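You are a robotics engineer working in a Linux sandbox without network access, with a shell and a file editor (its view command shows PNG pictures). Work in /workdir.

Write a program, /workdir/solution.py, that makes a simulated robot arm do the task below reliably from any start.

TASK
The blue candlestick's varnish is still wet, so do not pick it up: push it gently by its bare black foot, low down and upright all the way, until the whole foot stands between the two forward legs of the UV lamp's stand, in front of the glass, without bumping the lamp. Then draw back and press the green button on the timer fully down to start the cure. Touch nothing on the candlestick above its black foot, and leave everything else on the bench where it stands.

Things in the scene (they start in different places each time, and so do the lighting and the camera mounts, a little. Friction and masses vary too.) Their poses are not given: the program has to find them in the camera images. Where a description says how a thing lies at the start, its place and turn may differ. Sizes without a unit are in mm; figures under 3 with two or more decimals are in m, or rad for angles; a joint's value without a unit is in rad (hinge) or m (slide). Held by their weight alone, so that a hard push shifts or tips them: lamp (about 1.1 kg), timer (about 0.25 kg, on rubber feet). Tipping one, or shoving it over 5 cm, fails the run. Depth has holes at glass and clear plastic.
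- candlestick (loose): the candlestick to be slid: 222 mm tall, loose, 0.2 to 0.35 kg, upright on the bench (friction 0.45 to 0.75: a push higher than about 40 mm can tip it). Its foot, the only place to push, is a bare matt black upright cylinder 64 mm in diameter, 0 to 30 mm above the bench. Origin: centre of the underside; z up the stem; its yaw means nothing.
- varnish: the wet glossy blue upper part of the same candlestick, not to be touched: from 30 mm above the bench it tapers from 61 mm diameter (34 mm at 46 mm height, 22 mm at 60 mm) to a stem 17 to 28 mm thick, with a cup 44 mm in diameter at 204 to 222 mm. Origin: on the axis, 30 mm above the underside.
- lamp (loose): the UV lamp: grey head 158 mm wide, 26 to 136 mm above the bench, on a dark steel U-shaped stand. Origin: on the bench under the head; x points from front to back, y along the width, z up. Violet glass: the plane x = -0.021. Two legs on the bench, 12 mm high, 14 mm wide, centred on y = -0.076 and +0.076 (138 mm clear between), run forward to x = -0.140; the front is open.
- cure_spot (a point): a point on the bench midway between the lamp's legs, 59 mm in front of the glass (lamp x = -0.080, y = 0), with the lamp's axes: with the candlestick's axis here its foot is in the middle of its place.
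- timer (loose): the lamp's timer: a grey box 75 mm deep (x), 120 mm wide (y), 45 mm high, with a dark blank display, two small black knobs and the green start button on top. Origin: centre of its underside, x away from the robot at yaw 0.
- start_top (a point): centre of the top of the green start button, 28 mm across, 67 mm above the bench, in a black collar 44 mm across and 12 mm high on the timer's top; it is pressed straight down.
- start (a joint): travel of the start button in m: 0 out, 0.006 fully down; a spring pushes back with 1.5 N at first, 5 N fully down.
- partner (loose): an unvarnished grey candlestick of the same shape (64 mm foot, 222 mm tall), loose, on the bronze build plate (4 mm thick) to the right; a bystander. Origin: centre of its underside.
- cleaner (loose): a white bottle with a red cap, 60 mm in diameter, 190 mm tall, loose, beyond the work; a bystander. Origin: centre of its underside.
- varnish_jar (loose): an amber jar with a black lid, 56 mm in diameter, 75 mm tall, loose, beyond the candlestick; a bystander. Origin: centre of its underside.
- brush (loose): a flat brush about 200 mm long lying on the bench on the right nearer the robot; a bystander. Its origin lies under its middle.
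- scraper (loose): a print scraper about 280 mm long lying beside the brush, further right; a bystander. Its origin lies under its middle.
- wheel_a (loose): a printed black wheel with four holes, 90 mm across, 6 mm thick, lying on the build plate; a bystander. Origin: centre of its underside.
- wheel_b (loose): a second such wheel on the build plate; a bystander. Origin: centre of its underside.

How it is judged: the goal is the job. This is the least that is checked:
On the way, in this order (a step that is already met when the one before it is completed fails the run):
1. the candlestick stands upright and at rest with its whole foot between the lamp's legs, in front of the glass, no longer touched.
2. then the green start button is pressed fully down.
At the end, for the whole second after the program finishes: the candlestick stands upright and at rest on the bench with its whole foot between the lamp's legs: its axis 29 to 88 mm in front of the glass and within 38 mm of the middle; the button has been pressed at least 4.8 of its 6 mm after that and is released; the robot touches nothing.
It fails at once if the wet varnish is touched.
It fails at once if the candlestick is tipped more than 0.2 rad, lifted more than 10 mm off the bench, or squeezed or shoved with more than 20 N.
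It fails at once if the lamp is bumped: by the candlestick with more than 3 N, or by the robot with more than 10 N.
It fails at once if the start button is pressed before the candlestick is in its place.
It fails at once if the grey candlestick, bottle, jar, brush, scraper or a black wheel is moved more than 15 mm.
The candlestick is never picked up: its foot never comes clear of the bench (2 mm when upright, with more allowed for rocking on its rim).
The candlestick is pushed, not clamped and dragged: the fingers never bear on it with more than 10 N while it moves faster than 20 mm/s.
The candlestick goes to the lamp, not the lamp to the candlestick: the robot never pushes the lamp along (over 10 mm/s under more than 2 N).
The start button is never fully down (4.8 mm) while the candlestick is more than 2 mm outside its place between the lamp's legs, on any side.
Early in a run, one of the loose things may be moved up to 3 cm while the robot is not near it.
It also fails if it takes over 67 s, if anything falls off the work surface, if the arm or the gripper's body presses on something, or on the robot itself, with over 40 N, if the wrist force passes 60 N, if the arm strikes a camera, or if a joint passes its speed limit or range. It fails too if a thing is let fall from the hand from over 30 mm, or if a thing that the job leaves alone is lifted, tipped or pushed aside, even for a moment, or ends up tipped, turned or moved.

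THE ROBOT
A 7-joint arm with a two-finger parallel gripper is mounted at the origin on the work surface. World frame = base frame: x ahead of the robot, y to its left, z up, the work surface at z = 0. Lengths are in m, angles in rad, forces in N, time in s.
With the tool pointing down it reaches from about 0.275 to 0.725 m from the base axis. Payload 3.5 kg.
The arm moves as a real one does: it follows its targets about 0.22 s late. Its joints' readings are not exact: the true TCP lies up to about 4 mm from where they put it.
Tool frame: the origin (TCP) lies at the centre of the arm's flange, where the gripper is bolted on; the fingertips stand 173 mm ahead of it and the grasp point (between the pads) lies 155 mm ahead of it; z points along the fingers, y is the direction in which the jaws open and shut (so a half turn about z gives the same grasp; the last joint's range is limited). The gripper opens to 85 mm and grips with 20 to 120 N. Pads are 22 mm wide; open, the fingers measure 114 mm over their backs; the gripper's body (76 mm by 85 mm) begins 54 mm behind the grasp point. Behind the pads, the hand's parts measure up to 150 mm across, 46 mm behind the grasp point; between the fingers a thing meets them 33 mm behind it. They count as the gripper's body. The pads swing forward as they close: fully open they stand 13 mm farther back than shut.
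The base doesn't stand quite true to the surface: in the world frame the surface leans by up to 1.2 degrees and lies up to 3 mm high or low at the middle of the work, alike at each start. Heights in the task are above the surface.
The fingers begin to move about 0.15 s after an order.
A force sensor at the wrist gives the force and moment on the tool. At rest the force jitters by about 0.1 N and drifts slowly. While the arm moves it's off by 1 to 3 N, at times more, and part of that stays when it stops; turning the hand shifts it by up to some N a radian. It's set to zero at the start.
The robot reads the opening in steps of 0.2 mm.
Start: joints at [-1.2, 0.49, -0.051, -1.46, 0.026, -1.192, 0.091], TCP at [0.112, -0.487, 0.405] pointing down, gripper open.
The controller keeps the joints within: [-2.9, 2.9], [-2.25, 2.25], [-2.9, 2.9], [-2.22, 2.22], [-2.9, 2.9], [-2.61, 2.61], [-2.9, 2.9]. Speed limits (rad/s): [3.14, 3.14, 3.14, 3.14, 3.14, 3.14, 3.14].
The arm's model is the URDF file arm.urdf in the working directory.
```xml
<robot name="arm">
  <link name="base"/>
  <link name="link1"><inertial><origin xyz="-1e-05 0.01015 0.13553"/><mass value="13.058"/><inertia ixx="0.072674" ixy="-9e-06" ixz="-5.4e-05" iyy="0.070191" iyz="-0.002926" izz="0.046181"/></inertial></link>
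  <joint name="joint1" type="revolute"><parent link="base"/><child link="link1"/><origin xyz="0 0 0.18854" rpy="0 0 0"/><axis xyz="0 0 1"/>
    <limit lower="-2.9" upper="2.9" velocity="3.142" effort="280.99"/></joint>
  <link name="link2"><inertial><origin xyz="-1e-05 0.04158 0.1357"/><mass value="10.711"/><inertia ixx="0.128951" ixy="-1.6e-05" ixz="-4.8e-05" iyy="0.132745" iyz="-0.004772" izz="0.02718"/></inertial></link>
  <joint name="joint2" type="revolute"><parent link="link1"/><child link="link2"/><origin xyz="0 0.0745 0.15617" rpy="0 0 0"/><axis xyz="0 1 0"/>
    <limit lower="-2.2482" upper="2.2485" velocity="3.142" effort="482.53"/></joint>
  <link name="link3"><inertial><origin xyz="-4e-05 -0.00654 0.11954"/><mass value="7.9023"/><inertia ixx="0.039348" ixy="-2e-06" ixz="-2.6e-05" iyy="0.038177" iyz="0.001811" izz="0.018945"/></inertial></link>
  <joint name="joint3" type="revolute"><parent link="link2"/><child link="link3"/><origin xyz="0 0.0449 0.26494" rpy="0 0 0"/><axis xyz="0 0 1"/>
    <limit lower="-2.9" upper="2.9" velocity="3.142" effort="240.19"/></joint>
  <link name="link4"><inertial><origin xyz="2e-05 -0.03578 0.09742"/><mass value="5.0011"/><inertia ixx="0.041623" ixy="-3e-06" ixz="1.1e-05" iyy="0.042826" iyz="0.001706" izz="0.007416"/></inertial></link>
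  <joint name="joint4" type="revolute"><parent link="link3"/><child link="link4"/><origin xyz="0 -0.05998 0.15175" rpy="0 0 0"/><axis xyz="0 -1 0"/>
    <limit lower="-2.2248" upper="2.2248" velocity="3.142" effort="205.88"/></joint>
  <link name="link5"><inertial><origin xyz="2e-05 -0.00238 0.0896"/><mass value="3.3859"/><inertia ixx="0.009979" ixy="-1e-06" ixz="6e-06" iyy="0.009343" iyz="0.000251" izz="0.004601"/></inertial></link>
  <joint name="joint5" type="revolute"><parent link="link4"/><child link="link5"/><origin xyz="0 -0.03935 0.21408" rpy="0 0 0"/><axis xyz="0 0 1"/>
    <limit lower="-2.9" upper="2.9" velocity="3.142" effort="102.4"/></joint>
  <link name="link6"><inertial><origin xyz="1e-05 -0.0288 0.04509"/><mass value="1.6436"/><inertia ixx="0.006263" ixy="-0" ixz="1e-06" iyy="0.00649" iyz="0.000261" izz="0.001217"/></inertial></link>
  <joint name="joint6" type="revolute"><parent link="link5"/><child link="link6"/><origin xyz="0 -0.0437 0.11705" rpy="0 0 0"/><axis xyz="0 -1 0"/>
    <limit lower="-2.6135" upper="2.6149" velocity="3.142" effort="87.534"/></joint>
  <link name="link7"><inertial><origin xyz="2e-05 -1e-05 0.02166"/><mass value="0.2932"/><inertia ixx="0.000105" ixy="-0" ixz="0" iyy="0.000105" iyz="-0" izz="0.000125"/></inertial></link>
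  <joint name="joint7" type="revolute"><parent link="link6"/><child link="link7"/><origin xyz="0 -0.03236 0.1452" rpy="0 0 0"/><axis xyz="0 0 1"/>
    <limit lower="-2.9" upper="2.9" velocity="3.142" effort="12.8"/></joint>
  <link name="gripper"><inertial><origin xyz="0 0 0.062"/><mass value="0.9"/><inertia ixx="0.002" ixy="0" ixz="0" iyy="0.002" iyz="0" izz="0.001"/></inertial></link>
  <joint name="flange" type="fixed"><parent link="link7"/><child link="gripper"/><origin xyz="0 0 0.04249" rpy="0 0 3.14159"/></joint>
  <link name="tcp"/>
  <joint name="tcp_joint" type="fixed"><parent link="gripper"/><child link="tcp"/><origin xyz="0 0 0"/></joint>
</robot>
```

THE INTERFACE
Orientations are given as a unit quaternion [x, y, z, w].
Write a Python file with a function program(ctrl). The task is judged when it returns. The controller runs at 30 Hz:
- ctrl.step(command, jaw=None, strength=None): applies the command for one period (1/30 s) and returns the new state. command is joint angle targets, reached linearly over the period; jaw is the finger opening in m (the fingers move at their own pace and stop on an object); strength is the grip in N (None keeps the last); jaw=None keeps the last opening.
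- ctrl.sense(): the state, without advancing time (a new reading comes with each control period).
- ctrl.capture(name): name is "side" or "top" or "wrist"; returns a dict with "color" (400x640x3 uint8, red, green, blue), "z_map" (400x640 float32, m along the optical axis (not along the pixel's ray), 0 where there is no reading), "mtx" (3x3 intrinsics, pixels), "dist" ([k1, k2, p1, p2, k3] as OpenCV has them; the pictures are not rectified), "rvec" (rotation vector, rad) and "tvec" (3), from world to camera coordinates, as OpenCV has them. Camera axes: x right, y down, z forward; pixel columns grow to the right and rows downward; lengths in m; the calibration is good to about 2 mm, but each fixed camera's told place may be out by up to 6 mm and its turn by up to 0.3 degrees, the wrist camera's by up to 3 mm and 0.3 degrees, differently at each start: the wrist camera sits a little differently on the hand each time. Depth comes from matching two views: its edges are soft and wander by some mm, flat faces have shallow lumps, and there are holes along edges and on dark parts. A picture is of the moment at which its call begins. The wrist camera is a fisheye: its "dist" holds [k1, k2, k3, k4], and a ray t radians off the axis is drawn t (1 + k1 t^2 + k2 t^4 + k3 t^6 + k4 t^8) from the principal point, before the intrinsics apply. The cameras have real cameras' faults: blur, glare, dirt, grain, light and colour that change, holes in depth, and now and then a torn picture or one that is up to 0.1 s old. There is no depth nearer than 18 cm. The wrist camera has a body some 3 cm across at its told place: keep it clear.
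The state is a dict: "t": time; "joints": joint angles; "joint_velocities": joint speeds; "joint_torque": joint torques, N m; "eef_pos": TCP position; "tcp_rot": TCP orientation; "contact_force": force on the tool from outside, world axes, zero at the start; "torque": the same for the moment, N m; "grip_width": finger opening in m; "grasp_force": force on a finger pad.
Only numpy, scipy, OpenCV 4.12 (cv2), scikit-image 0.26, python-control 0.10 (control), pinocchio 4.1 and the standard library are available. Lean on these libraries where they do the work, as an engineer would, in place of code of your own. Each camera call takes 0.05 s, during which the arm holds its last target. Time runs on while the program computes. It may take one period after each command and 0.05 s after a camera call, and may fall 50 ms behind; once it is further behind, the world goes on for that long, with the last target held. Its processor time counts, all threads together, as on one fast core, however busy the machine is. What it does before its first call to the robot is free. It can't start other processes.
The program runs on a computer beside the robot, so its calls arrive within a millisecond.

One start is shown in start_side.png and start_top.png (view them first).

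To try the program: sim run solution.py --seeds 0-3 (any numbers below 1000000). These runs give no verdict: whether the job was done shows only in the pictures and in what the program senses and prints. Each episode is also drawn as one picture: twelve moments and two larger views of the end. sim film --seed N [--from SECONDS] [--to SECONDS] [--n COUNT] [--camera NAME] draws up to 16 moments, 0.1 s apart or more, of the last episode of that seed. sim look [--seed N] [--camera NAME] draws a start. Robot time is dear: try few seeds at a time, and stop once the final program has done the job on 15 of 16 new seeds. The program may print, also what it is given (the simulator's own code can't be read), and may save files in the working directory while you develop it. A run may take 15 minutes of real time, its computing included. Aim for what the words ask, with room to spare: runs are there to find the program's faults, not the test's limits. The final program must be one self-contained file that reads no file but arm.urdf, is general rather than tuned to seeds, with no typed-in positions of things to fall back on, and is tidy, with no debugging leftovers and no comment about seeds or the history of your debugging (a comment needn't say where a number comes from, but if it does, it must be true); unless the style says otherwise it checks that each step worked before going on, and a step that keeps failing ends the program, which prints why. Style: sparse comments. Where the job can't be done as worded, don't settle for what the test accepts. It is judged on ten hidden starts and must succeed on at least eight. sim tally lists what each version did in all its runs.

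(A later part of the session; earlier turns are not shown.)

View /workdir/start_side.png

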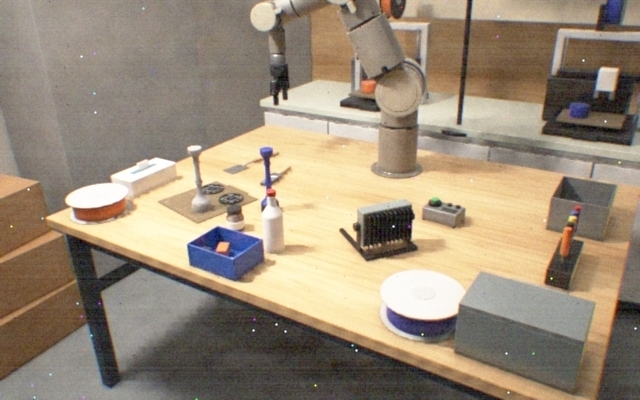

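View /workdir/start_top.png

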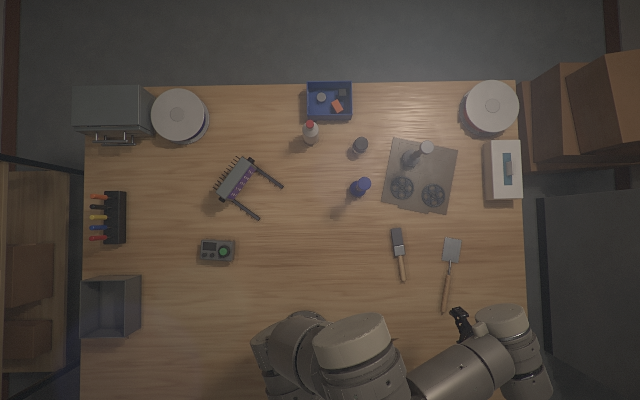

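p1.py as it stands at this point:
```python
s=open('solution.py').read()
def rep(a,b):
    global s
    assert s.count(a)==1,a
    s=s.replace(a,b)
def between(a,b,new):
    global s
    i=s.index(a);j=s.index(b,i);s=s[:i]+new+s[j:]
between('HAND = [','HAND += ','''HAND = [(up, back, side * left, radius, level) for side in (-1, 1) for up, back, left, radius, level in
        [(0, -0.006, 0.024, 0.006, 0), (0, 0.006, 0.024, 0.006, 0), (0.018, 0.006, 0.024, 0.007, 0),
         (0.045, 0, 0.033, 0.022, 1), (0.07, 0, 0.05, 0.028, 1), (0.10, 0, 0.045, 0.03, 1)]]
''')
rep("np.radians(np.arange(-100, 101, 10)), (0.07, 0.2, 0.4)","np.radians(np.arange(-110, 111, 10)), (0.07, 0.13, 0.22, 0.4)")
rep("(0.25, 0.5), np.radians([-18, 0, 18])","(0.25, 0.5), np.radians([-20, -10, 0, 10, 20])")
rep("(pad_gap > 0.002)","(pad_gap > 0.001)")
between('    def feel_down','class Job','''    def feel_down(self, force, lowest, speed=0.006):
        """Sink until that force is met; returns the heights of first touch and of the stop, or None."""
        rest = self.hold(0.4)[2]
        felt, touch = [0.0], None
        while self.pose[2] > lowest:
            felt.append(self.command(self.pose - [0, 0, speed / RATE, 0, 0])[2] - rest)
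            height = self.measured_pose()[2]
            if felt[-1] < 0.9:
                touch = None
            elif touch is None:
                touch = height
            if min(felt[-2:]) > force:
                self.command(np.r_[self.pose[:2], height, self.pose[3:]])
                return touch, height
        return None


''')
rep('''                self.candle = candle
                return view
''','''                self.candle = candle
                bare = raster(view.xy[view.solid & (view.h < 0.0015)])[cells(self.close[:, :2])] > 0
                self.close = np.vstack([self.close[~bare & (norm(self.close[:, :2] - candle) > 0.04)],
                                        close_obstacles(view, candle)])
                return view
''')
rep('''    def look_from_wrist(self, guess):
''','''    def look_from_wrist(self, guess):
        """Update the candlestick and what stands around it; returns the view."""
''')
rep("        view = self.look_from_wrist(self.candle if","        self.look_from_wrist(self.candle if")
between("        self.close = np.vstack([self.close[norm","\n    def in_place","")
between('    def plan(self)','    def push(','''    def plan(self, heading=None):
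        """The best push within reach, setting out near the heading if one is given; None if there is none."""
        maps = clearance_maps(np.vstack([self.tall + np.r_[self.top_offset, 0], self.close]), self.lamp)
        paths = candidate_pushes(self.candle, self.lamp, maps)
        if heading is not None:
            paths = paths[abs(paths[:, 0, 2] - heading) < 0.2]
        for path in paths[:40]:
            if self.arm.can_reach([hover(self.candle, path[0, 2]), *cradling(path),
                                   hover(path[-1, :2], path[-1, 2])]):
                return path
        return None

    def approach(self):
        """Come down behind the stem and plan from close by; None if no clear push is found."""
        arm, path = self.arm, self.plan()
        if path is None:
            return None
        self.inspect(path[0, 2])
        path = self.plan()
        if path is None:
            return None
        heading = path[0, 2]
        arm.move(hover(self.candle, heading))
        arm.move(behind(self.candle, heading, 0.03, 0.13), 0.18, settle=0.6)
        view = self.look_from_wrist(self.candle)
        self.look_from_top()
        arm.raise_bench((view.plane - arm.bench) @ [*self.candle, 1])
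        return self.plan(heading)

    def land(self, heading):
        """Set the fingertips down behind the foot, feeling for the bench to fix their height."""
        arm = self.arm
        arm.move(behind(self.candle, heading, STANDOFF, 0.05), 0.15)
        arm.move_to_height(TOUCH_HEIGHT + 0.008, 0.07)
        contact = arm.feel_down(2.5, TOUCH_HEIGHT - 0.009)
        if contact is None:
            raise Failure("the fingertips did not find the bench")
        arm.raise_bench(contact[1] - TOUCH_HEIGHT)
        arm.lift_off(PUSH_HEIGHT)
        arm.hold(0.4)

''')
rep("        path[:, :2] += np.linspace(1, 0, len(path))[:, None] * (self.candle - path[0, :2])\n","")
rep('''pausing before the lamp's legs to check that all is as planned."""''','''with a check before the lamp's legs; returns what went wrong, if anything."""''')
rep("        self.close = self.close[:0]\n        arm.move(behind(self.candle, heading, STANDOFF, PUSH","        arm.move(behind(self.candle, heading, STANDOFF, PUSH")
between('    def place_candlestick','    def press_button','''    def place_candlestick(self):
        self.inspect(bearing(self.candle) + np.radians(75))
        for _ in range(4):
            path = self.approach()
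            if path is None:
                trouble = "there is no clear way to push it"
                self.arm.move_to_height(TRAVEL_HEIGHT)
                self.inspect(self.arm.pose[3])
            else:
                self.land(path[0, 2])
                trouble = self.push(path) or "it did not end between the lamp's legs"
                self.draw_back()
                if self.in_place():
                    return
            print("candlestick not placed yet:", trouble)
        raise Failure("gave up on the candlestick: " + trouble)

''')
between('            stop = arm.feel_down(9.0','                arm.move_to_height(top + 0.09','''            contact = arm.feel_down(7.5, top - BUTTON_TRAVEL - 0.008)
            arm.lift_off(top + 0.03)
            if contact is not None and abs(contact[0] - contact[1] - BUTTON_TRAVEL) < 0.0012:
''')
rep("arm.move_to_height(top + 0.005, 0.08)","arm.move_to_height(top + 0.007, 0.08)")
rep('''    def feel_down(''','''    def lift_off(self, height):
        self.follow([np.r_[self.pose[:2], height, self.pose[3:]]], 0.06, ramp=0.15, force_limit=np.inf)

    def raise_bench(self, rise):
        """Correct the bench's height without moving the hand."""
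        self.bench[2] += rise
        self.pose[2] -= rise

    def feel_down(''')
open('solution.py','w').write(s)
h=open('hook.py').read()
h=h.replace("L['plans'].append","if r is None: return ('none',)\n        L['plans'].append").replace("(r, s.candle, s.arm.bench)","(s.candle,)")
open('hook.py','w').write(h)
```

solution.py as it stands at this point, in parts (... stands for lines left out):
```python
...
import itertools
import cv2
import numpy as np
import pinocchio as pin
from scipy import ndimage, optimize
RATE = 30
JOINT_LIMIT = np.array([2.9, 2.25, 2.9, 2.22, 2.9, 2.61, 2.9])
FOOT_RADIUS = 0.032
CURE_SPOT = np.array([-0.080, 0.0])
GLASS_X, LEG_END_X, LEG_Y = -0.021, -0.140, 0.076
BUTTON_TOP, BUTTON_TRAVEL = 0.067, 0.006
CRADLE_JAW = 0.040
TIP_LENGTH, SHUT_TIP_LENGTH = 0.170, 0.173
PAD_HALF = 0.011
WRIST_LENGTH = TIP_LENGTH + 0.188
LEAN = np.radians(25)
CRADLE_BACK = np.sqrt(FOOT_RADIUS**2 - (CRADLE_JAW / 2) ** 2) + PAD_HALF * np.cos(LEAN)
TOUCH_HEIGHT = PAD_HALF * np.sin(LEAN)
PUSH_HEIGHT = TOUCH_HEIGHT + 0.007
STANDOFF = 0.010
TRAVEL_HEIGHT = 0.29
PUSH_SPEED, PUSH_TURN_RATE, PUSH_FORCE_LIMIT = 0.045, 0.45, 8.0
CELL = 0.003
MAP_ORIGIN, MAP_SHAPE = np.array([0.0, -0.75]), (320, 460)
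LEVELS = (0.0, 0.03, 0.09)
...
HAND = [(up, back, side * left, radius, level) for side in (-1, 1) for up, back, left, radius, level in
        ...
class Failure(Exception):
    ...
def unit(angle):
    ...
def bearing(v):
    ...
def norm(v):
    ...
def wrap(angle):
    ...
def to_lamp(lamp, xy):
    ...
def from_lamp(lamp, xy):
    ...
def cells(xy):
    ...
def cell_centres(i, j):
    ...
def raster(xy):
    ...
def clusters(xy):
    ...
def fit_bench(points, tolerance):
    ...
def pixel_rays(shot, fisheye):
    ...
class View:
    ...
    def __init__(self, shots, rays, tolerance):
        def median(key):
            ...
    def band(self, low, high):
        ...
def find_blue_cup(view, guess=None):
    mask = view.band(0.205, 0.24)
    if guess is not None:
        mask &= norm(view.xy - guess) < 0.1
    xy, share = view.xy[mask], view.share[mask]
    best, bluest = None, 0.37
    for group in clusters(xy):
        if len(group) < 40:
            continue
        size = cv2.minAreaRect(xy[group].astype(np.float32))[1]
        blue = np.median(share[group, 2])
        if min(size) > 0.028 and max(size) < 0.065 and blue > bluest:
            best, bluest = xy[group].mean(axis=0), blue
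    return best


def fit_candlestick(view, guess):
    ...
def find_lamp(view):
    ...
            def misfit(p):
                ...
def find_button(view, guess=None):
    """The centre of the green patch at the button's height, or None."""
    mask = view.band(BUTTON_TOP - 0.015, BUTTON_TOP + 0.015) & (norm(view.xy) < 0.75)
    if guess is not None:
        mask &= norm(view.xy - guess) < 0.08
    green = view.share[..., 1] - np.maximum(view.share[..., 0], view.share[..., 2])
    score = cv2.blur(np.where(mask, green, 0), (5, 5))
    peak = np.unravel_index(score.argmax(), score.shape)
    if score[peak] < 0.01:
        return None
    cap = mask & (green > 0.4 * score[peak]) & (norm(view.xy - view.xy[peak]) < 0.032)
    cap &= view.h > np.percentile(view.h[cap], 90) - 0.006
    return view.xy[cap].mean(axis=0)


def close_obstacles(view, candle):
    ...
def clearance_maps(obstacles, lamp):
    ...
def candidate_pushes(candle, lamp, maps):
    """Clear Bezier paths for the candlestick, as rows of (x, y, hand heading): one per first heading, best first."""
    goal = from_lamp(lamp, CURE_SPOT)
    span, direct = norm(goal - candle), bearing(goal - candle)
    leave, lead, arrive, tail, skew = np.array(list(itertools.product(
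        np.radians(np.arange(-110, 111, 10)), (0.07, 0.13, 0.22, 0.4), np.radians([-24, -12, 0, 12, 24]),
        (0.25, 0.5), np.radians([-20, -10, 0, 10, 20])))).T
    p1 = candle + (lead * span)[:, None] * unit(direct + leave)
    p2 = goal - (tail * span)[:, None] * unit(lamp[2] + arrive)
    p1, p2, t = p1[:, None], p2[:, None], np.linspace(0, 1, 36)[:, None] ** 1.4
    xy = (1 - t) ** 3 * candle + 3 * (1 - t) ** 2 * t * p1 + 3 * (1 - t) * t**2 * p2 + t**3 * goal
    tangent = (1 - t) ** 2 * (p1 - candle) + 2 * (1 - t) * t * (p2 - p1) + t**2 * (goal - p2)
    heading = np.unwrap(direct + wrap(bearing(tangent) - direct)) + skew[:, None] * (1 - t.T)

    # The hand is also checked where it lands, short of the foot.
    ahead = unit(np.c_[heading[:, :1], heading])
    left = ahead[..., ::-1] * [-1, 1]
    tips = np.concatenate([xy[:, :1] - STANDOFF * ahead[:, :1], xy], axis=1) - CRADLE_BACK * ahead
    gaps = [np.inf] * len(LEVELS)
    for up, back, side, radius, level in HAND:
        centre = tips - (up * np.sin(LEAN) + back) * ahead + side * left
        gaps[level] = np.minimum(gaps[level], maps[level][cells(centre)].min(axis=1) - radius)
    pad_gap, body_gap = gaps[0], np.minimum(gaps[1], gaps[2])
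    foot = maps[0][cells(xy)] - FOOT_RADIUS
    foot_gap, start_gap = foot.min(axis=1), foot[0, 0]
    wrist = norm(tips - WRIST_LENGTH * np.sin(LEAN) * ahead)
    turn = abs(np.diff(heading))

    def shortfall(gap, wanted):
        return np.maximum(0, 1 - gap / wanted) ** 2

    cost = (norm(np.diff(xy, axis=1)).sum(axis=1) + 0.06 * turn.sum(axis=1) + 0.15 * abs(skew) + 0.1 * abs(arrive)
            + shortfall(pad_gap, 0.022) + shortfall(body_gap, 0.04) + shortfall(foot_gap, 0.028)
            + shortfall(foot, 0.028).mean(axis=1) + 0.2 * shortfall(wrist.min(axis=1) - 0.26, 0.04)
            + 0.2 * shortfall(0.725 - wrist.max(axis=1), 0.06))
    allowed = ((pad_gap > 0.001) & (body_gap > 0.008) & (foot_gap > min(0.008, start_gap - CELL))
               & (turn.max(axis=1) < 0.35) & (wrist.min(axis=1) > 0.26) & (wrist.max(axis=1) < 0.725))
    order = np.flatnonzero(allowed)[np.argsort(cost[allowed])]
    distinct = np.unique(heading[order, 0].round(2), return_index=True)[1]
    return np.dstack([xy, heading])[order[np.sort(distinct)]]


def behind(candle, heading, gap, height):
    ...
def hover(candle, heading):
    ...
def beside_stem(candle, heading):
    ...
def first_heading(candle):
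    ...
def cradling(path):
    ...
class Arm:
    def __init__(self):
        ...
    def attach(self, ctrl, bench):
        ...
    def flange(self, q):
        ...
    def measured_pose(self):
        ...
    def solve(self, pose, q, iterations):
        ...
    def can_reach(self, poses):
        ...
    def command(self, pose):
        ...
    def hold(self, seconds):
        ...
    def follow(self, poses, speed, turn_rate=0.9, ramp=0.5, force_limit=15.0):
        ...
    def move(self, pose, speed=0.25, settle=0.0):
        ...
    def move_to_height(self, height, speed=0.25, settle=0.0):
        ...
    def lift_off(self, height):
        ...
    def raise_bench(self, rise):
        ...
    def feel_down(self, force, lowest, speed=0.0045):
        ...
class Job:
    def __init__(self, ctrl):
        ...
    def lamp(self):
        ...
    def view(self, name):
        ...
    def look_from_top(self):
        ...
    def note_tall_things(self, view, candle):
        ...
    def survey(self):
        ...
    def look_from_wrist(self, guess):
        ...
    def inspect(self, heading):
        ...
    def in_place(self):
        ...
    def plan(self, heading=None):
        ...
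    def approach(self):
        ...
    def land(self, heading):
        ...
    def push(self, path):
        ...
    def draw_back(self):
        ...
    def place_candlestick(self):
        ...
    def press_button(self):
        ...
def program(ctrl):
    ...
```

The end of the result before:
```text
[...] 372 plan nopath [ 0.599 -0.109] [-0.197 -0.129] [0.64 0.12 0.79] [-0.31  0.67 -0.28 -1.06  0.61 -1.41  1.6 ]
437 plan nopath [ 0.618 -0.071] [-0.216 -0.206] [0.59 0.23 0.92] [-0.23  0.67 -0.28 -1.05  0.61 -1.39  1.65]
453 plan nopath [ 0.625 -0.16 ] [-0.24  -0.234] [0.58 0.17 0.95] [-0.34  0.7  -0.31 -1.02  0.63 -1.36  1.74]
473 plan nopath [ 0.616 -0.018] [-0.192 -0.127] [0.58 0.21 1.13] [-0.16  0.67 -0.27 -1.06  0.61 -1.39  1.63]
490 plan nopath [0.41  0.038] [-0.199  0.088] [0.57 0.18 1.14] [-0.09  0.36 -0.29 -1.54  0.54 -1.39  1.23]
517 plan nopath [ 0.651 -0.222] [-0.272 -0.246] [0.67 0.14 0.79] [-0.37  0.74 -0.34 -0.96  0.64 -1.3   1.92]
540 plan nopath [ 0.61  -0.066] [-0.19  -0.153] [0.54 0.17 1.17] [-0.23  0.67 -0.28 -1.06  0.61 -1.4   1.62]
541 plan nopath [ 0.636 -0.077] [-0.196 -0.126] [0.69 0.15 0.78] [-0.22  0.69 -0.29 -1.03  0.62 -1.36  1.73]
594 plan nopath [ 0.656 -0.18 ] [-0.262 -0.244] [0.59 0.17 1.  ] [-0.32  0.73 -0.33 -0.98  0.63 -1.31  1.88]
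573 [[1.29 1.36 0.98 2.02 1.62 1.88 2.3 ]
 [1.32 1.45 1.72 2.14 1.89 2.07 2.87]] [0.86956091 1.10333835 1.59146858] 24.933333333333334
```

```bash
cd /workdir; cat > p4.py <<'E'
exec(open('p1.py').read().split("between('HAND = ['")[0])
rep("green = view.share[..., 1] - np.maximum(view.share[..., 0], view.share[..., 2])","green = view.share @ np.float32([-0.5, 1, -0.5])")
rep("score[peak] < 0.01:","score[peak] < 0.015:")
rep("None, 0.37","None, 0.36")
rep("skew[:, None] * (1 - t.T)","skew[:, None] * (1 - t.T**4)")
rep("np.radians([-24, -12, 0, 12, 24])","np.radians([-32, -16, 0, 16, 32])")
rep("0.15 * abs(skew)","0.2 * abs(skew)")
open('solution.py','w').write(s)
E
python3 p4.py; OMP_NUM_THREADS=1 OPENBLAS_NUM_THREADS=1 python3 t3.py | tail -22; sed -n '225,520p' solution.py
```

```text
73 plan nopath [ 0.622 -0.106] [-0.195 -0.164] [0.63 0.15 0.82] [-0.28  0.68 -0.29 -1.04  0.62 -1.38  1.68]
154 plan nopath [ 0.631 -0.085] [-0.226 -0.164] [0.56 0.18 1.22] [-0.24  0.69 -0.29 -1.03  0.62 -1.37  1.71]
162 plan nopath [ 0.649 -0.206] [-0.255 -0.248] [0.55 0.14 1.07] [-0.36  0.73 -0.33 -0.98  0.64 -1.31  1.88]
167 plan nopath [ 0.648 -0.092] [-0.218 -0.131] [0.61 0.16 1.17] [-0.23  0.7  -0.3  -1.01  0.62 -1.34  1.78]
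189 plan nopath [ 0.645 -0.195] [-0.25  -0.195] [0.63 0.12 0.95] [-0.35  0.73 -0.33 -0.98  0.64 -1.32  1.86]
229 plan nopath [ 0.419 -0.019] [-0.211  0.119] [0.63 0.1  1.03] [-0.22  0.38 -0.31 -1.51  0.55 -1.39  1.23]
230 plan nopath [ 0.568 -0.03 ] [-0.192 -0.094] [0.54 0.18 1.24] [-0.21  0.64 -0.25 -1.1   0.59 -1.46  1.45]
284 plan nopath [ 0.646 -0.14 ] [-0.217 -0.11 ] [0.66 0.1  1.04] [-0.29  0.71 -0.31 -1.    0.63 -1.34  1.8 ]
301 plan nopath [0.405 0.027] [-0.216  0.095] [0.62 0.13 0.88] [-0.12  0.35 -0.3  -1.55  0.54 -1.39  1.22]
309 plan nopath [ 0.642 -0.245] [-0.324 -0.154] [0.58 0.11 1.29] [-0.41  0.74 -0.34 -0.97  0.64 -1.3   1.91]
347 plan nopath [0.548 0.008] [-0.198  0.112] [0.71 0.17 1.28] [-0.16  0.62 -0.24 -1.13  0.57 -1.48  1.38]
357 plan nopath [ 0.591 -0.137] [-0.191 -0.207] [0.59 0.14 0.74] [-0.36  0.67 -0.28 -1.06  0.62 -1.41  1.59]
372 plan nopath [ 0.599 -0.109] [-0.197 -0.129] [0.64 0.12 0.79] [-0.31  0.67 -0.28 -1.06  0.61 -1.41  1.6 ]
437 plan nopath [ 0.618 -0.071] [-0.216 -0.206] [0.59 0.23 0.92] [-0.23  0.67 -0.28 -1.05  0.61 -1.39  1.65]
453 plan nopath [ 0.625 -0.16 ] [-0.24  -0.234] [0.58 0.17 0.95] [-0.34  0.7  -0.31 -1.02  0.63 -1.36  1.74]
473 plan nopath [ 0.616 -0.018] [-0.192 -0.127] [0.58 0.21 1.13] [-0.16  0.67 -0.27 -1.06  0.61 -1.39  1.63]
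490 plan nopath [0.41  0.038] [-0.199  0.088] [0.57 0.18 1.14] [-0.09  0.36 -0.29 -1.54  0.54 -1.39  1.23]
540 plan nopath [ 0.61  -0.066] [-0.19  -0.153] [0.54 0.17 1.17] [-0.23  0.67 -0.28 -1.06  0.61 -1.4   1.62]
541 plan nopath [ 0.636 -0.077] [-0.196 -0.126] [0.69 0.15 0.78] [-0.22  0.69 -0.29 -1.03  0.62 -1.36  1.73]
594 plan nopath [ 0.656 -0.18 ] [-0.262 -0.244] [0.59 0.17 1.  ] [-0.32  0.73 -0.33 -0.98  0.63 -1.31  1.88]
576 [[1.29 1.35 1.01 2.02 1.62 1.88 2.35]
 [1.34 1.48 1.72 2.14 1.9  2.02 2.87]] [0.87044682 1.09116537 1.8808607 ] 24.7
    cap = mask & (green > 0.4 * score[peak]) & (norm(view.xy - view.xy[peak]) < 0.032)
    cap &= view.h > np.percentile(view.h[cap], 90) - 0.006
    return view.xy[cap].mean(axis=0)


def close_obstacles(view, candle):
    """Rows of (x, y, h) for whatever stands around the candlestick, down to the thin build plate."""
    away = norm(view.xy - candle)
    h = cv2.medianBlur(np.where(view.valid, view.h, 0).astype(np.float32), 5)
    plate = cv2.morphologyEx(((h > 0.0027) & (away < 0.2)).astype(np.uint8), cv2.MORPH_OPEN, np.ones((15, 15)))
    raised = cv2.morphologyEx((h > 0.007).astype(np.uint8), cv2.MORPH_OPEN, np.ones((3, 3)))
    mask = ((plate > 0) & (h < 0.007) & (away > 0.045)) | ((raised > 0) & (view.h > 0.005) & (away > 0.04))
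    mask &= view.solid & (away < 0.35) & (view.h < 0.25)
    return np.c_[view.xy[mask], view.h[mask]]


def clearance_maps(obstacles, lamp):
    """For each level, the distance from every cell to the nearest thing that rises above it."""
    x, y = np.moveaxis(to_lamp(lamp, cell_centres(*np.indices(MAP_SHAPE))), -1, 0)
    head = (x > GLASS_X) & (x < 0.06) & (abs(y) < 0.1)
    legs = (x > LEG_END_X - 0.006) & (x < 0) & (abs(abs(y) - LEG_Y) < 0.013)
    maps = []
    for level in LEVELS:
        taken = (raster(obstacles[obstacles[:, 2] > level, :2]) > 0) | head | (legs & (level == 0))
        maps.append(CELL * cv2.distanceTransform((~taken).astype(np.uint8), cv2.DIST_L2, cv2.DIST_MASK_PRECISE))
    return maps


def candidate_pushes(candle, lamp, maps):
    """Clear Bezier paths for the candlestick, as rows of (x, y, hand heading): one per first heading, best first."""
    goal = from_lamp(lamp, CURE_SPOT)
    span, direct = norm(goal - candle), bearing(goal - candle)
    leave, lead, arrive, tail, skew = np.array(list(itertools.product(
        np.radians(np.arange(-110, 111, 10)), (0.07, 0.13, 0.22, 0.4), np.radians([-32, -16, 0, 16, 32]),
        (0.25, 0.5), np.radians([-20, -10, 0, 10, 20])))).T
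    p1 = candle + (lead * span)[:, None] * unit(direct + leave)
    p2 = goal - (tail * span)[:, None] * unit(lamp[2] + arrive)
    p1, p2, t = p1[:, None], p2[:, None], np.linspace(0, 1, 36)[:, None] ** 1.4
    xy = (1 - t) ** 3 * candle + 3 * (1 - t) ** 2 * t * p1 + 3 * (1 - t) * t**2 * p2 + t**3 * goal
    tangent = (1 - t) ** 2 * (p1 - candle) + 2 * (1 - t) * t * (p2 - p1) + t**2 * (goal - p2)
    heading = np.unwrap(direct + wrap(bearing(tangent) - direct)) + skew[:, None] * (1 - t.T**4)

    # The hand is also checked where it lands, short of the foot.
    ahead = unit(np.c_[heading[:, :1], heading])
    left = ahead[..., ::-1] * [-1, 1]
    tips = np.concatenate([xy[:, :1] - STANDOFF * ahead[:, :1], xy], axis=1) - CRADLE_BACK * ahead
    gaps = [np.inf] * len(LEVELS)
    for up, back, side, radius, level in HAND:
        centre = tips - (up * np.sin(LEAN) + back) * ahead + side * left
        gaps[level] = np.minimum(gaps[level], maps[level][cells(centre)].min(axis=1) - radius)
    pad_gap, body_gap = gaps[0], np.minimum(gaps[1], gaps[2])
    foot = maps[0][cells(xy)] - FOOT_RADIUS
    foot_gap, start_gap = foot.min(axis=1), foot[0, 0]
    wrist = norm(tips - WRIST_LENGTH * np.sin(LEAN) * ahead)
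    turn = abs(np.diff(heading))

    def shortfall(gap, wanted):
        return np.maximum(0, 1 - gap / wanted) ** 2

    cost = (norm(np.diff(xy, axis=1)).sum(axis=1) + 0.06 * turn.sum(axis=1) + 0.2 * abs(skew) + 0.1 * abs(arrive)
            + shortfall(pad_gap, 0.022) + shortfall(body_gap, 0.04) + shortfall(foot_gap, 0.028)
            + shortfall(foot, 0.028).mean(axis=1) + 0.2 * shortfall(wrist.min(axis=1) - 0.26, 0.04)
            + 0.2 * shortfall(0.725 - wrist.max(axis=1), 0.06))
    allowed = ((pad_gap > 0.001) & (body_gap > 0.008) & (foot_gap > min(0.008, start_gap - CELL))
               & (turn.max(axis=1) < 0.35) & (wrist.min(axis=1) > 0.26) & (wrist.max(axis=1) < 0.725))
    order = np.flatnonzero(allowed)[np.argsort(cost[allowed])]
    distinct = np.unique(heading[order, 0].round(2), return_index=True)[1]
    return np.dstack([xy, heading])[order[np.sort(distinct)]]


def behind(candle, heading, gap, height):
    """The leaning hand's pose, gap short of cradling a foot that stands at candle."""
    return np.r_[candle - (CRADLE_BACK + gap) * unit(heading), height, heading, LEAN]


def hover(candle, heading):
    """High behind the candlestick, leaning less where the wrist would run out of reach."""
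    pose = behind(candle, heading, 0.025, TRAVEL_HEIGHT)
    while pose[4] > 0 and norm(pose[:2] - WRIST_LENGTH * np.sin(pose[4]) * unit(heading)) > 0.65:
        pose[4] -= 0.02
    return pose


def beside_stem(candle, heading):
    return behind(candle, heading, 0.03, 0.13)


def first_heading(candle):
    """A heading for the first look that keeps the wrist at a comfortable reach."""
    return bearing(candle) + np.interp(norm(candle), [0.55, 0.70], np.radians([75, 45]))


def cradling(path):
    return np.array([behind(row[:2], row[2], 0, PUSH_HEIGHT) for row in path])


class Arm:
    def __init__(self):
        self.model = pin.buildModelFromUrdf("arm.urdf")
        self.data = self.model.createData()
        self.tcp = self.model.getFrameId("tcp")

    def attach(self, ctrl, bench):
        self.ctrl, self.bench, self.jaw = ctrl, bench.copy(), CRADLE_JAW
        self.q = np.array(ctrl.sense()["joints"])
        self.pose = self.measured_pose()

    def flange(self, q):
        pin.framesForwardKinematics(self.model, self.data, q)
        return self.data.oMf[self.tcp]

    def measured_pose(self):
        flange = self.flange(np.array(self.ctrl.sense()["joints"]))
        _, left, fingers = flange.rotation.T
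        tip = flange.translation + TIP_LENGTH * fingers
        heading = wrap(bearing(left) - np.pi / 2)
        return np.r_[tip[:2], tip[2] - self.bench @ [*tip[:2], 1], heading, np.arcsin(fingers[:2] @ unit(heading))]

    def solve(self, pose, q, iterations):
        """Joints for the pose, easing the elbow towards an open posture; None if out of reach."""
        x, y, height, heading, lean = pose
        rotation = pin.rpy.rpyToMatrix(0, np.pi - lean, heading)
        position = np.array([x, y, height + self.bench @ [x, y, 1]]) - TIP_LENGTH * rotation[:, 2]
        for _ in range(iterations):
            now = self.flange(q)
            error = np.r_[position - now.translation, pin.log3(rotation @ now.rotation.T)]
            jacobian = pin.computeFrameJacobian(self.model, self.data, q, self.tcp, pin.LOCAL_WORLD_ALIGNED)
            inverse = jacobian.T @ np.linalg.inv(jacobian @ jacobian.T + 1e-5 * np.eye(6))
            ease = -0.02 * (q / JOINT_LIMIT) ** 7
            ease[2] -= 0.01 * (q[2] + 0.45)
            step = inverse @ error + ease - inverse @ (jacobian @ ease)
            q = np.clip(q + step / max(1, abs(step).max() / 0.2), 0.03 - JOINT_LIMIT, JOINT_LIMIT - 0.03)
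        return q if norm(position - self.flange(q).translation) < 0.001 else None

    def can_reach(self, poses):
        """Rehearse the motion, refusing it if the upper arm would twist far or the elbow straighten."""
        q = self.q
        for start, end in itertools.pairwise([self.pose, *poses]):
            count = 1 + int(max(norm(end[:3] - start[:3]) / 0.02, norm(end[3:] - start[3:]) / 0.1))
            for pose in np.linspace(start, end, count + 1)[1:]:
                q = self.solve(pose, q, 8)
                if q is None or abs(q[2]) > 1.7 or q[3] > -0.2:
                    return False
        return True

    def command(self, pose):
        q = self.solve(pose, self.q, 3)
        if q is None or abs(q - self.q).max() * RATE > 2.6:
            raise Failure("the arm cannot follow the path")
        self.q, self.pose = q, np.array(pose)
        return np.array(self.ctrl.step(q, jaw=self.jaw, strength=20)["contact_force"])

    def hold(self, seconds):
        """Keep still; returns the force felt at the end."""
        forces = [self.ctrl.step(self.q, jaw=self.jaw)["contact_force"] for _ in range(round(seconds * RATE))]
        return np.mean(forces[-4:], axis=0)

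    def follow(self, poses, speed, turn_rate=0.9, ramp=0.5, force_limit=15.0):
        """Run through the poses with a soft start and stop; False if a force cut it short."""
        poses = np.vstack([self.pose, poses])
        steps = np.diff(poses, axis=0)
        times = np.r_[0, np.cumsum(np.maximum(norm(steps[:, :3]) / speed, norm(steps[:, 3:]) / turn_rate) + 1e-6)]
        pad = round(ramp * RATE / 2)
        clock = np.arange(-pad, times[-1] * RATE + pad + 1) / RATE
        track = np.stack([np.interp(clock, times, column) for column in poses.T], axis=1)
        track = ndimage.gaussian_filter1d(track, pad / 2, axis=0, mode="nearest", radius=pad)
        forces = [np.array(self.ctrl.sense()["contact_force"])] * 5
        for pose in track:
            forces.append(self.command(pose))
            if norm(np.median(forces[-5:], axis=0) - forces[0]) > force_limit:
                self.command(self.pose + 0.3 * (self.measured_pose() - self.pose))
                return False
        return True

    def move(self, pose, speed=0.25, settle=0.0):
        if not self.follow([pose], speed):
            raise Failure("the hand met something on its way")
        if settle:
            self.hold(settle)

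    def move_to_height(self, height, speed=0.25, settle=0.0):
        self.move(np.r_[self.pose[:2], height, self.pose[3:]], speed, settle)

    def lift_off(self, height):
        self.follow([np.r_[self.pose[:2], height, self.pose[3:]]], 0.06, ramp=0.15, force_limit=np.inf)

    def raise_bench(self, rise):
        """Correct the bench's height without moving the hand."""
        self.bench[2] += rise
        self.pose[2] -= rise

    def feel_down(self, force, lowest, speed=0.0045):
        """Sink until the pads meet that force; returns the heights of first touch and of the stop, or None."""
        rest = self.hold(0.4)[2]
        felt, touch = [0.0], None
        while self.pose[2] > lowest:
            felt.append(self.command(self.pose - [0, 0, speed / RATE, 0, 0])[2] - rest)
            height = self.measured_pose()[2]
            if self.ctrl.sense()["grasp_force"] < 0.2:
                touch = None
            elif touch is None:
                touch = height
            if min(felt[-2:]) > (15.0 if touch is None else force):
                self.command(np.r_[self.pose[:2], height, self.pose[3:]])
                return None if touch is None else (touch, height)
        return None


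class Job:
    def __init__(self, ctrl):
        self.arm = Arm()
        self.ctrl, self.rays = ctrl, {}
        self.top_offset = np.zeros(2)
        self.candle = self.lamp_in_top = self.button_in_top = None
        self.tall, self.close = np.zeros((0, 3)), np.zeros((0, 3))

    @property
    def lamp(self):
        return self.lamp_in_top + np.r_[self.top_offset, 0]

    def view(self, name):
        shots = [self.ctrl.capture(name) for _ in range(3)]
        if name not in self.rays:
            self.rays[name] = pixel_rays(shots[0], name == "wrist")
        return View(shots, self.rays[name], 0.0012 if name == "wrist" else 0.006)

    def look_from_top(self):
        """Update the lamp; returns the view and the blue cup as this camera places it."""
        view = self.view("top")
        lamp = find_lamp(view)
        if lamp is not None:
            self.lamp_in_top = lamp
        return view, find_blue_cup(view, self.candle)

    def note_tall_things(self, view, candle):
        mask = view.band(0.04, 0.24) & view.solid & (norm(view.xy - candle) > 0.06)
        mask &= norm(view.xy - self.lamp_in_top[:2]) > 0.13
        self.tall = np.vstack([self.tall, np.c_[view.xy[mask], view.h[mask]]])

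    def survey(self):
        for _ in range(5):
            view, self.candle = self.look_from_top()
            self.button_in_top = find_button(view)
            missing = [name for name, thing in (("blue candlestick", self.candle), ("lamp", self.lamp_in_top),
                                                ("start button", self.button_in_top)) if thing is None]
            if not missing:
                self.note_tall_things(view, self.candle)
                self.arm.attach(self.ctrl, view.plane)
                return
        raise Failure("cannot find the " + " or the ".join(missing))

    def look_from_wrist(self, guess):
        """Update the candlestick and what stands around it; returns the view."""
        for _ in range(3):
            view = self.view("wrist")
            candle = fit_candlestick(view, guess)
            if candle is not None:
                self.candle = candle
                bare = raster(view.xy[view.solid & (view.h < 0.0015)])[cells(self.close[:, :2])] > 0
                self.close = np.vstack([self.close[~bare & (norm(self.close[:, :2] - candle) > 0.04)],
                                        close_obstacles(view, candle)])
                return view
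        raise Failure("the candlestick is not seen standing where it should be")

    def inspect(self, heading):
        """Hover behind the candlestick and measure it, the lamp and what stands around them."""
        self.arm.move(hover(self.candle, heading), settle=0.6)
        top, cup = self.look_from_top()
        self.look_from_wrist(self.candle if cup is None else cup + self.top_offset)
        if cup is not None and norm(self.candle - cup) < 0.02:
            self.top_offset = self.candle - cup
        self.note_tall_things(top, self.candle - self.top_offset)

    def in_place(self):
        x, y = abs(to_lamp(self.lamp, self.candle) - CURE_SPOT)
        return x < 0.018 and y < 0.025

    def plan(self, heading=None):
        """The best push within reach, setting out near the heading if one is given; None if there is none."""
        maps = clearance_maps(np.vstack([self.tall + np.r_[self.top_offset, 0], self.close]), self.lamp)
        paths = candidate_pushes(self.candle, self.lamp, maps)
        if heading is not None:
            paths = paths[abs(paths[:, 0, 2] - heading) < 0.2]
        for path in paths:
            lead_in = [hover(self.candle, path[0, 2]), beside_stem(self.candle, path[0, 2])] if heading is None else []
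            if self.arm.can_reach([*lead_in, *cradling(path), hover(path[-1, :2], path[-1, 2])]):
                return path
        return None

    def approach(self):
        """Come down behind the stem and plan from close by; None if no clear push is found."""
        arm, path = self.arm, self.plan()
        if path is None:
            return None
        self.inspect(path[0, 2])
        path = self.plan()
```

```bash
cd /workdir; sim run solution.py --seeds 1001-1008 | tee f1.txt
cat > ends.py <<'E'
import sys,cv2,numpy as np
rows=[]
for l in open(sys.argv[1]):
    if 'picture:' in l:
        i=cv2.imread(l.split()[-1]);e=i[675:]
        r=np.hstack([cv2.resize(e[40:340,0:400],(400,300)),cv2.resize(e[100:340,760:1080],(400,300))]);cv2.putText(r,l.split()[1],(5,25),0,.8,(255,255,255),2);rows.append(r)
cv2.imwrite('m.png',np.vstack([np.hstack(rows[i:i+2]) for i in range(0,len(rows),2)]))
E
python3 ends.py f1.txt
```

View /workdir/m.png

```text
seed 1001: ran (44.93 s, 0.61 s of it while the program computed)
  peaks (forces smoothed over 0.04 s; joint_speed as a share of its limit): {'wrist_N': 12.73, 'joint_speed': 0.29}
  printed:
    the candlestick stands 56 mm in front of the glass, 1 mm off the middle
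    the button went down 6.1 mm to its stop
    done
seed 1002: ran (42.63 s, 0.38 s of it while the program computed)
  peaks (forces smoothed over 0.04 s; joint_speed as a share of its limit): {'wrist_N': 12.68, 'joint_speed': 0.21}
  printed:
    the candlestick stands 62 mm in front of the glass, 3 mm off the middle
    the button went down 6.1 mm to its stop
    done
seed 1003: ran (42.11 s, 0.59 s of it while the program computed)
  peaks (forces smoothed over 0.04 s; joint_speed as a share of its limit): {'wrist_N': 12.49, 'joint_speed': 0.44}
  printed:
    the candlestick stands 58 mm in front of the glass, 2 mm off the middle
    the button went down 6.1 mm to its stop
    done
seed 1004: ran (45.28 s, 0.53 s of it while the program computed)
  peaks (forces smoothed over 0.04 s; joint_speed as a share of its limit): {'wrist_N': 12.75, 'joint_speed': 0.23}
  printed:
    the candlestick stands 60 mm in front of the glass, 4 mm off the middle
    the button went down 6.2 mm to its stop
    done
seed 1005: ran (42.18 s, 0.6 s of it while the program computed)
  peaks (forces smoothed over 0.04 s; joint_speed as a share of its limit): {'wrist_N': 12.36, 'joint_speed': 0.18}
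  printed:
    the candlestick stands 65 mm in front of the glass, 6 mm off the middle
    the button went down 6.1 mm to its stop
    done
seed 1006: ran (43.44 s, 0.79 s of it while the program computed)
  peaks (forces smoothed over 0.04 s; joint_speed as a share of its limit): {'wrist_N': 13.79, 'joint_speed': 0.26}
  printed:
    the candlestick stands 61 mm in front of the glass, 9 mm off the middle
    the button went down 6.2 mm to its stop
    done
seed 1007: ran (44.06 s, 1.11 s of it while the program computed)
  peaks (forces smoothed over 0.04 s; joint_speed as a share of its limit): {'wrist_N': 12.09, 'joint_speed': 0.19}
  printed:
    the candlestick stands 59 mm in front of the glass, 2 mm off the middle
    the button went down 6.2 mm to its stop
    done
seed 1008: ran (41.68 s, 0.36 s of it while the program computed)
  peaks (forces smoothed over 0.04 s; joint_speed as a share of its limit): {'wrist_N': 13.4, 'joint_speed': 0.31}
  printed:
    the candlestick stands 61 mm in front of the glass, 3 mm off the middle
    the button went down 6.1 mm to its stop
    done
seed 1001 drawn, picture: /workdir/pics/film_23_1001.png
seed 1002 drawn, picture: /workdir/pics/film_23_1002.png
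seed 1003 drawn, picture: /workdir/pics/film_23_1003.png
seed 1004 drawn, picture: /workdir/pics/film_23_1004.png
seed 1005 drawn, picture: /workdir/pics/film_23_1005.png
seed 1006 drawn, picture: /workdir/pics/film_23_1006.png
seed 1007 drawn, picture: /workdir/pics/film_23_1007.png
seed 1008 drawn, picture: /workdir/pics/film_23_1008.png
8 run
```

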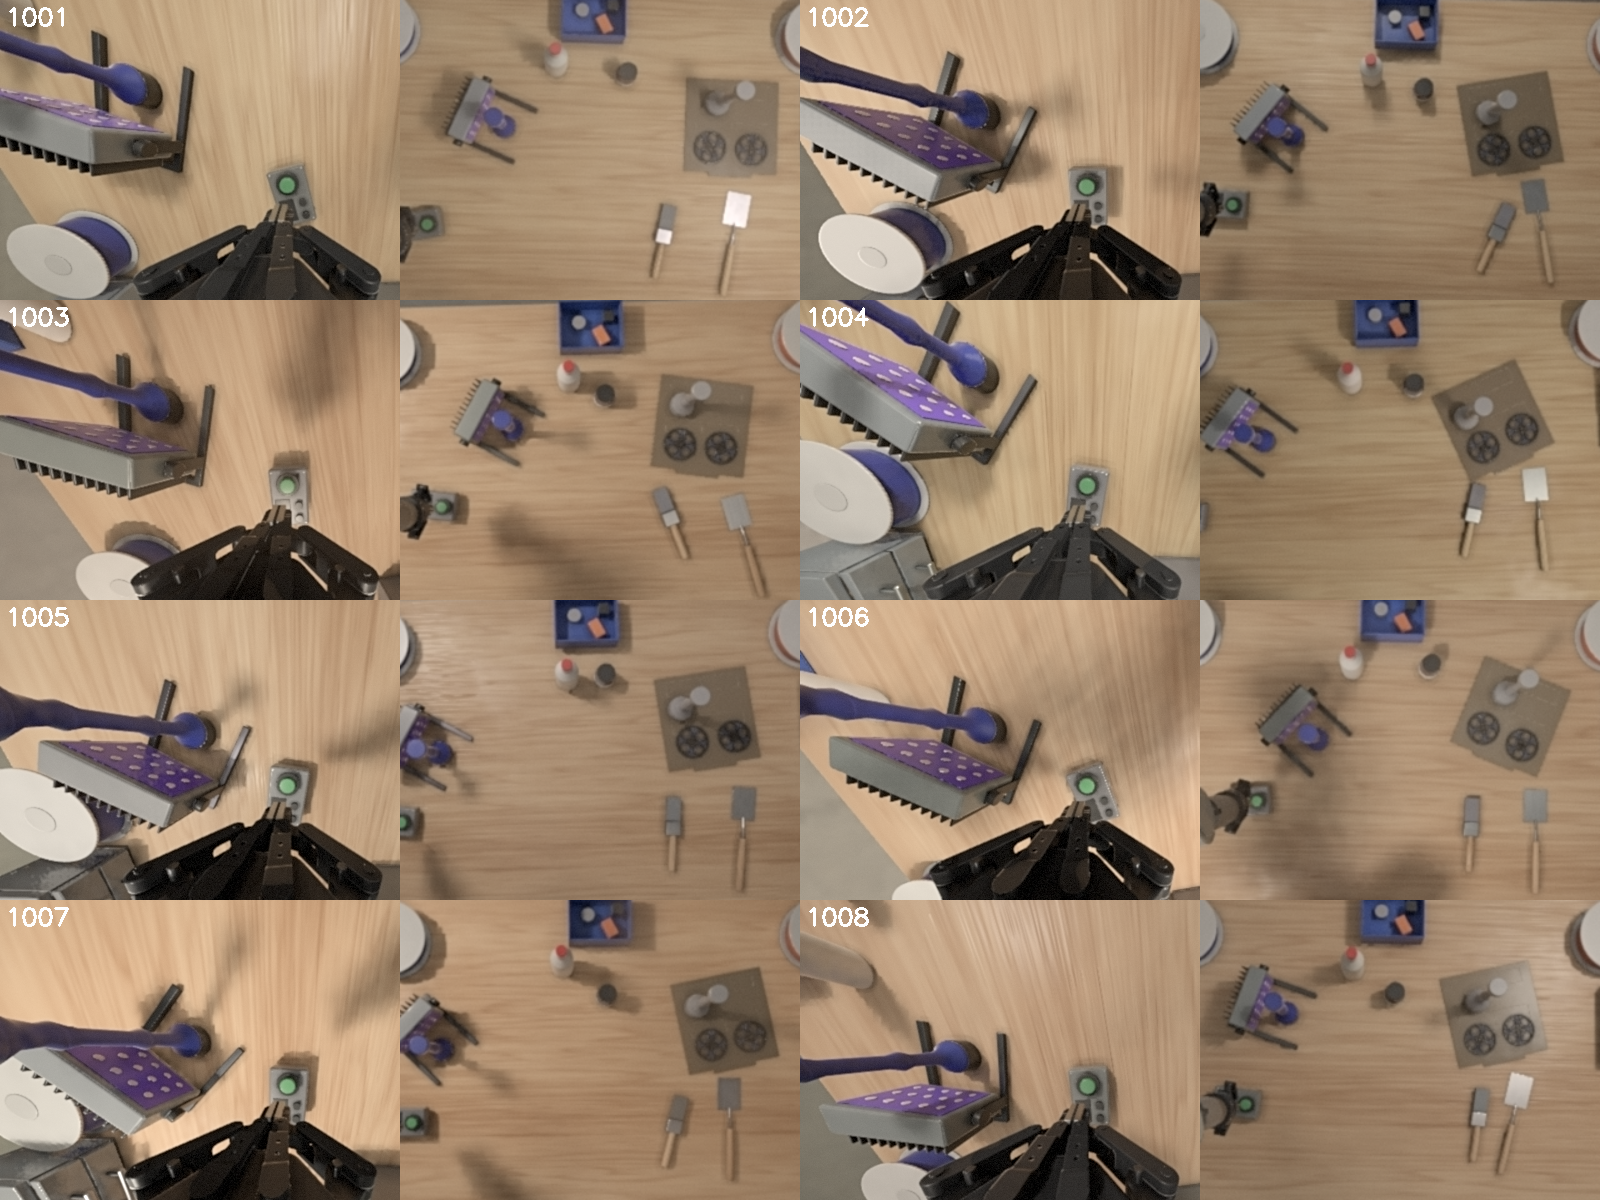

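```bash
cd /workdir; sim run solution.py --seeds 1009-1016 | tee f2.txt; python3 ends.py f2.txt; sim tally solution.py
```

View /workdir/m.png

```text
seed 1009: ran (44.78 s, 0.66 s of it while the program computed)
  peaks (forces smoothed over 0.04 s; joint_speed as a share of its limit): {'wrist_N': 12.76, 'joint_speed': 0.23}
  printed:
    the candlestick stands 53 mm in front of the glass, 3 mm off the middle
    the button went down 6.1 mm to its stop
    done
seed 1010: ran (43.28 s, 0.56 s of it while the program computed)
  peaks (forces smoothed over 0.04 s; joint_speed as a share of its limit): {'wrist_N': 12.07, 'joint_speed': 0.26}
  printed:
    the candlestick stands 58 mm in front of the glass, 0 mm off the middle
    the button went down 6.2 mm to its stop
    done
seed 1011: ran (43.6 s, 0.45 s of it while the program computed)
  peaks (forces smoothed over 0.04 s; joint_speed as a share of its limit): {'wrist_N': 11.84, 'joint_speed': 0.26}
  printed:
    the candlestick stands 55 mm in front of the glass, 5 mm off the middle
    the button went down 6.1 mm to its stop
    done
seed 1012: ran (41.62 s, 0.87 s of it while the program computed)
  peaks (forces smoothed over 0.04 s; joint_speed as a share of its limit): {'wrist_N': 14.37, 'joint_speed': 0.28}
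  printed:
    the candlestick stands 59 mm in front of the glass, 4 mm off the middle
    the button went down 6.1 mm to its stop
    done
seed 1013: ran (45.8 s, 0.58 s of it while the program computed)
  peaks (forces smoothed over 0.04 s; joint_speed as a share of its limit): {'wrist_N': 12.95, 'joint_speed': 0.31}
  printed:
    the candlestick stands 61 mm in front of the glass, 2 mm off the middle
    the button went down 6.2 mm to its stop
    done
seed 1014: ran (45.11 s, 0.42 s of it while the program computed)
  peaks (forces smoothed over 0.04 s; joint_speed as a share of its limit): {'wrist_N': 12.97, 'joint_speed': 0.3}
  printed:
    the candlestick stands 60 mm in front of the glass, 2 mm off the middle
    the button went down 6.1 mm to its stop
    done
seed 1015: ran (44.53 s, 0.57 s of it while the program computed)
  peaks (forces smoothed over 0.04 s; joint_speed as a share of its limit): {'wrist_N': 12.91, 'joint_speed': 0.25}
  printed:
    the candlestick stands 62 mm in front of the glass, 2 mm off the middle
    the button went down 6.2 mm to its stop
    done
seed 1016: ran (41.28 s, 0.33 s of it while the program computed)
  peaks (forces smoothed over 0.04 s; joint_speed as a share of its limit): {'wrist_N': 11.95, 'joint_speed': 0.24}
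  printed:
    the candlestick stands 56 mm in front of the glass, 0 mm off the middle
    the button went down 6.2 mm to its stop
    done
seed 1009 drawn, picture: /workdir/pics/film_31_1009.png
seed 1010 drawn, picture: /workdir/pics/film_31_1010.png
seed 1011 drawn, picture: /workdir/pics/film_31_1011.png
seed 1012 drawn, picture: /workdir/pics/film_31_1012.png
seed 1013 drawn, picture: /workdir/pics/film_31_1013.png
seed 1014 drawn, picture: /workdir/pics/film_31_1014.png
seed 1015 drawn, picture: /workdir/pics/film_31_1015.png
seed 1016 drawn, picture: /workdir/pics/film_31_1016.png
8 run
version 1, grab.py: 4 runs, on seeds 2-5; peak wrist force 0 N, highest fall 0 mm, largest shift of a thing to be left alone 0 mm
version 2, grab2.py: 2 runs, on seeds 11,15; peak wrist force 1 N, highest fall 0 mm, largest shift of a thing to be left alone 0 mm
version 3, dbg.py: 2 runs, on seeds 4,15; peak wrist force 20 N, highest fall 0 mm, largest shift of a thing to be left alone 0 mm
version 4, dbg.py: 3 runs, on seeds 14-15,30; peak wrist force 18 N, highest fall 0 mm, largest shift of a thing to be left alone 0 mm
version 5, dbg.py: 4 runs, on seeds 5,11,23,32; peak wrist force 14 N, highest fall 0 mm, largest shift of a thing to be left alone 0 mm
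version 6, solution.py as it stands: 16 runs, on seeds 1001-1016; peak wrist force 14 N, highest fall 0 mm, largest shift of a thing to be left alone 0 mm
```

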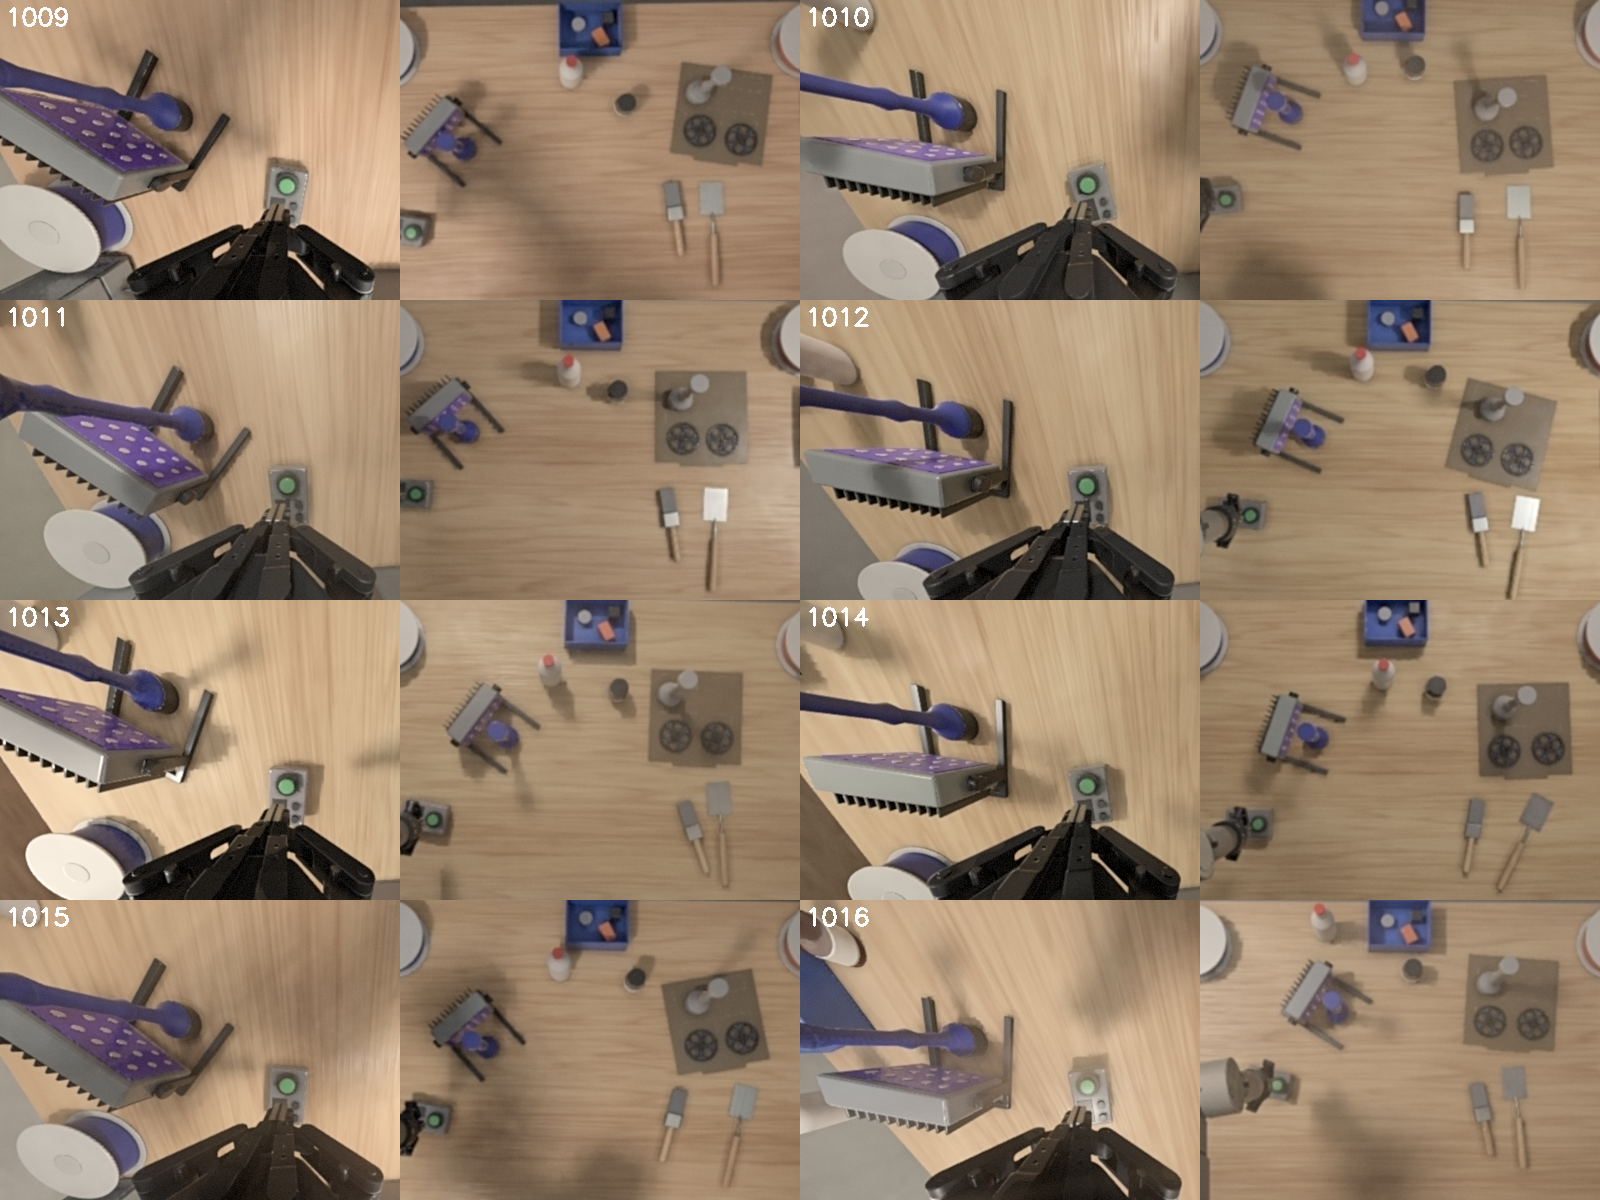

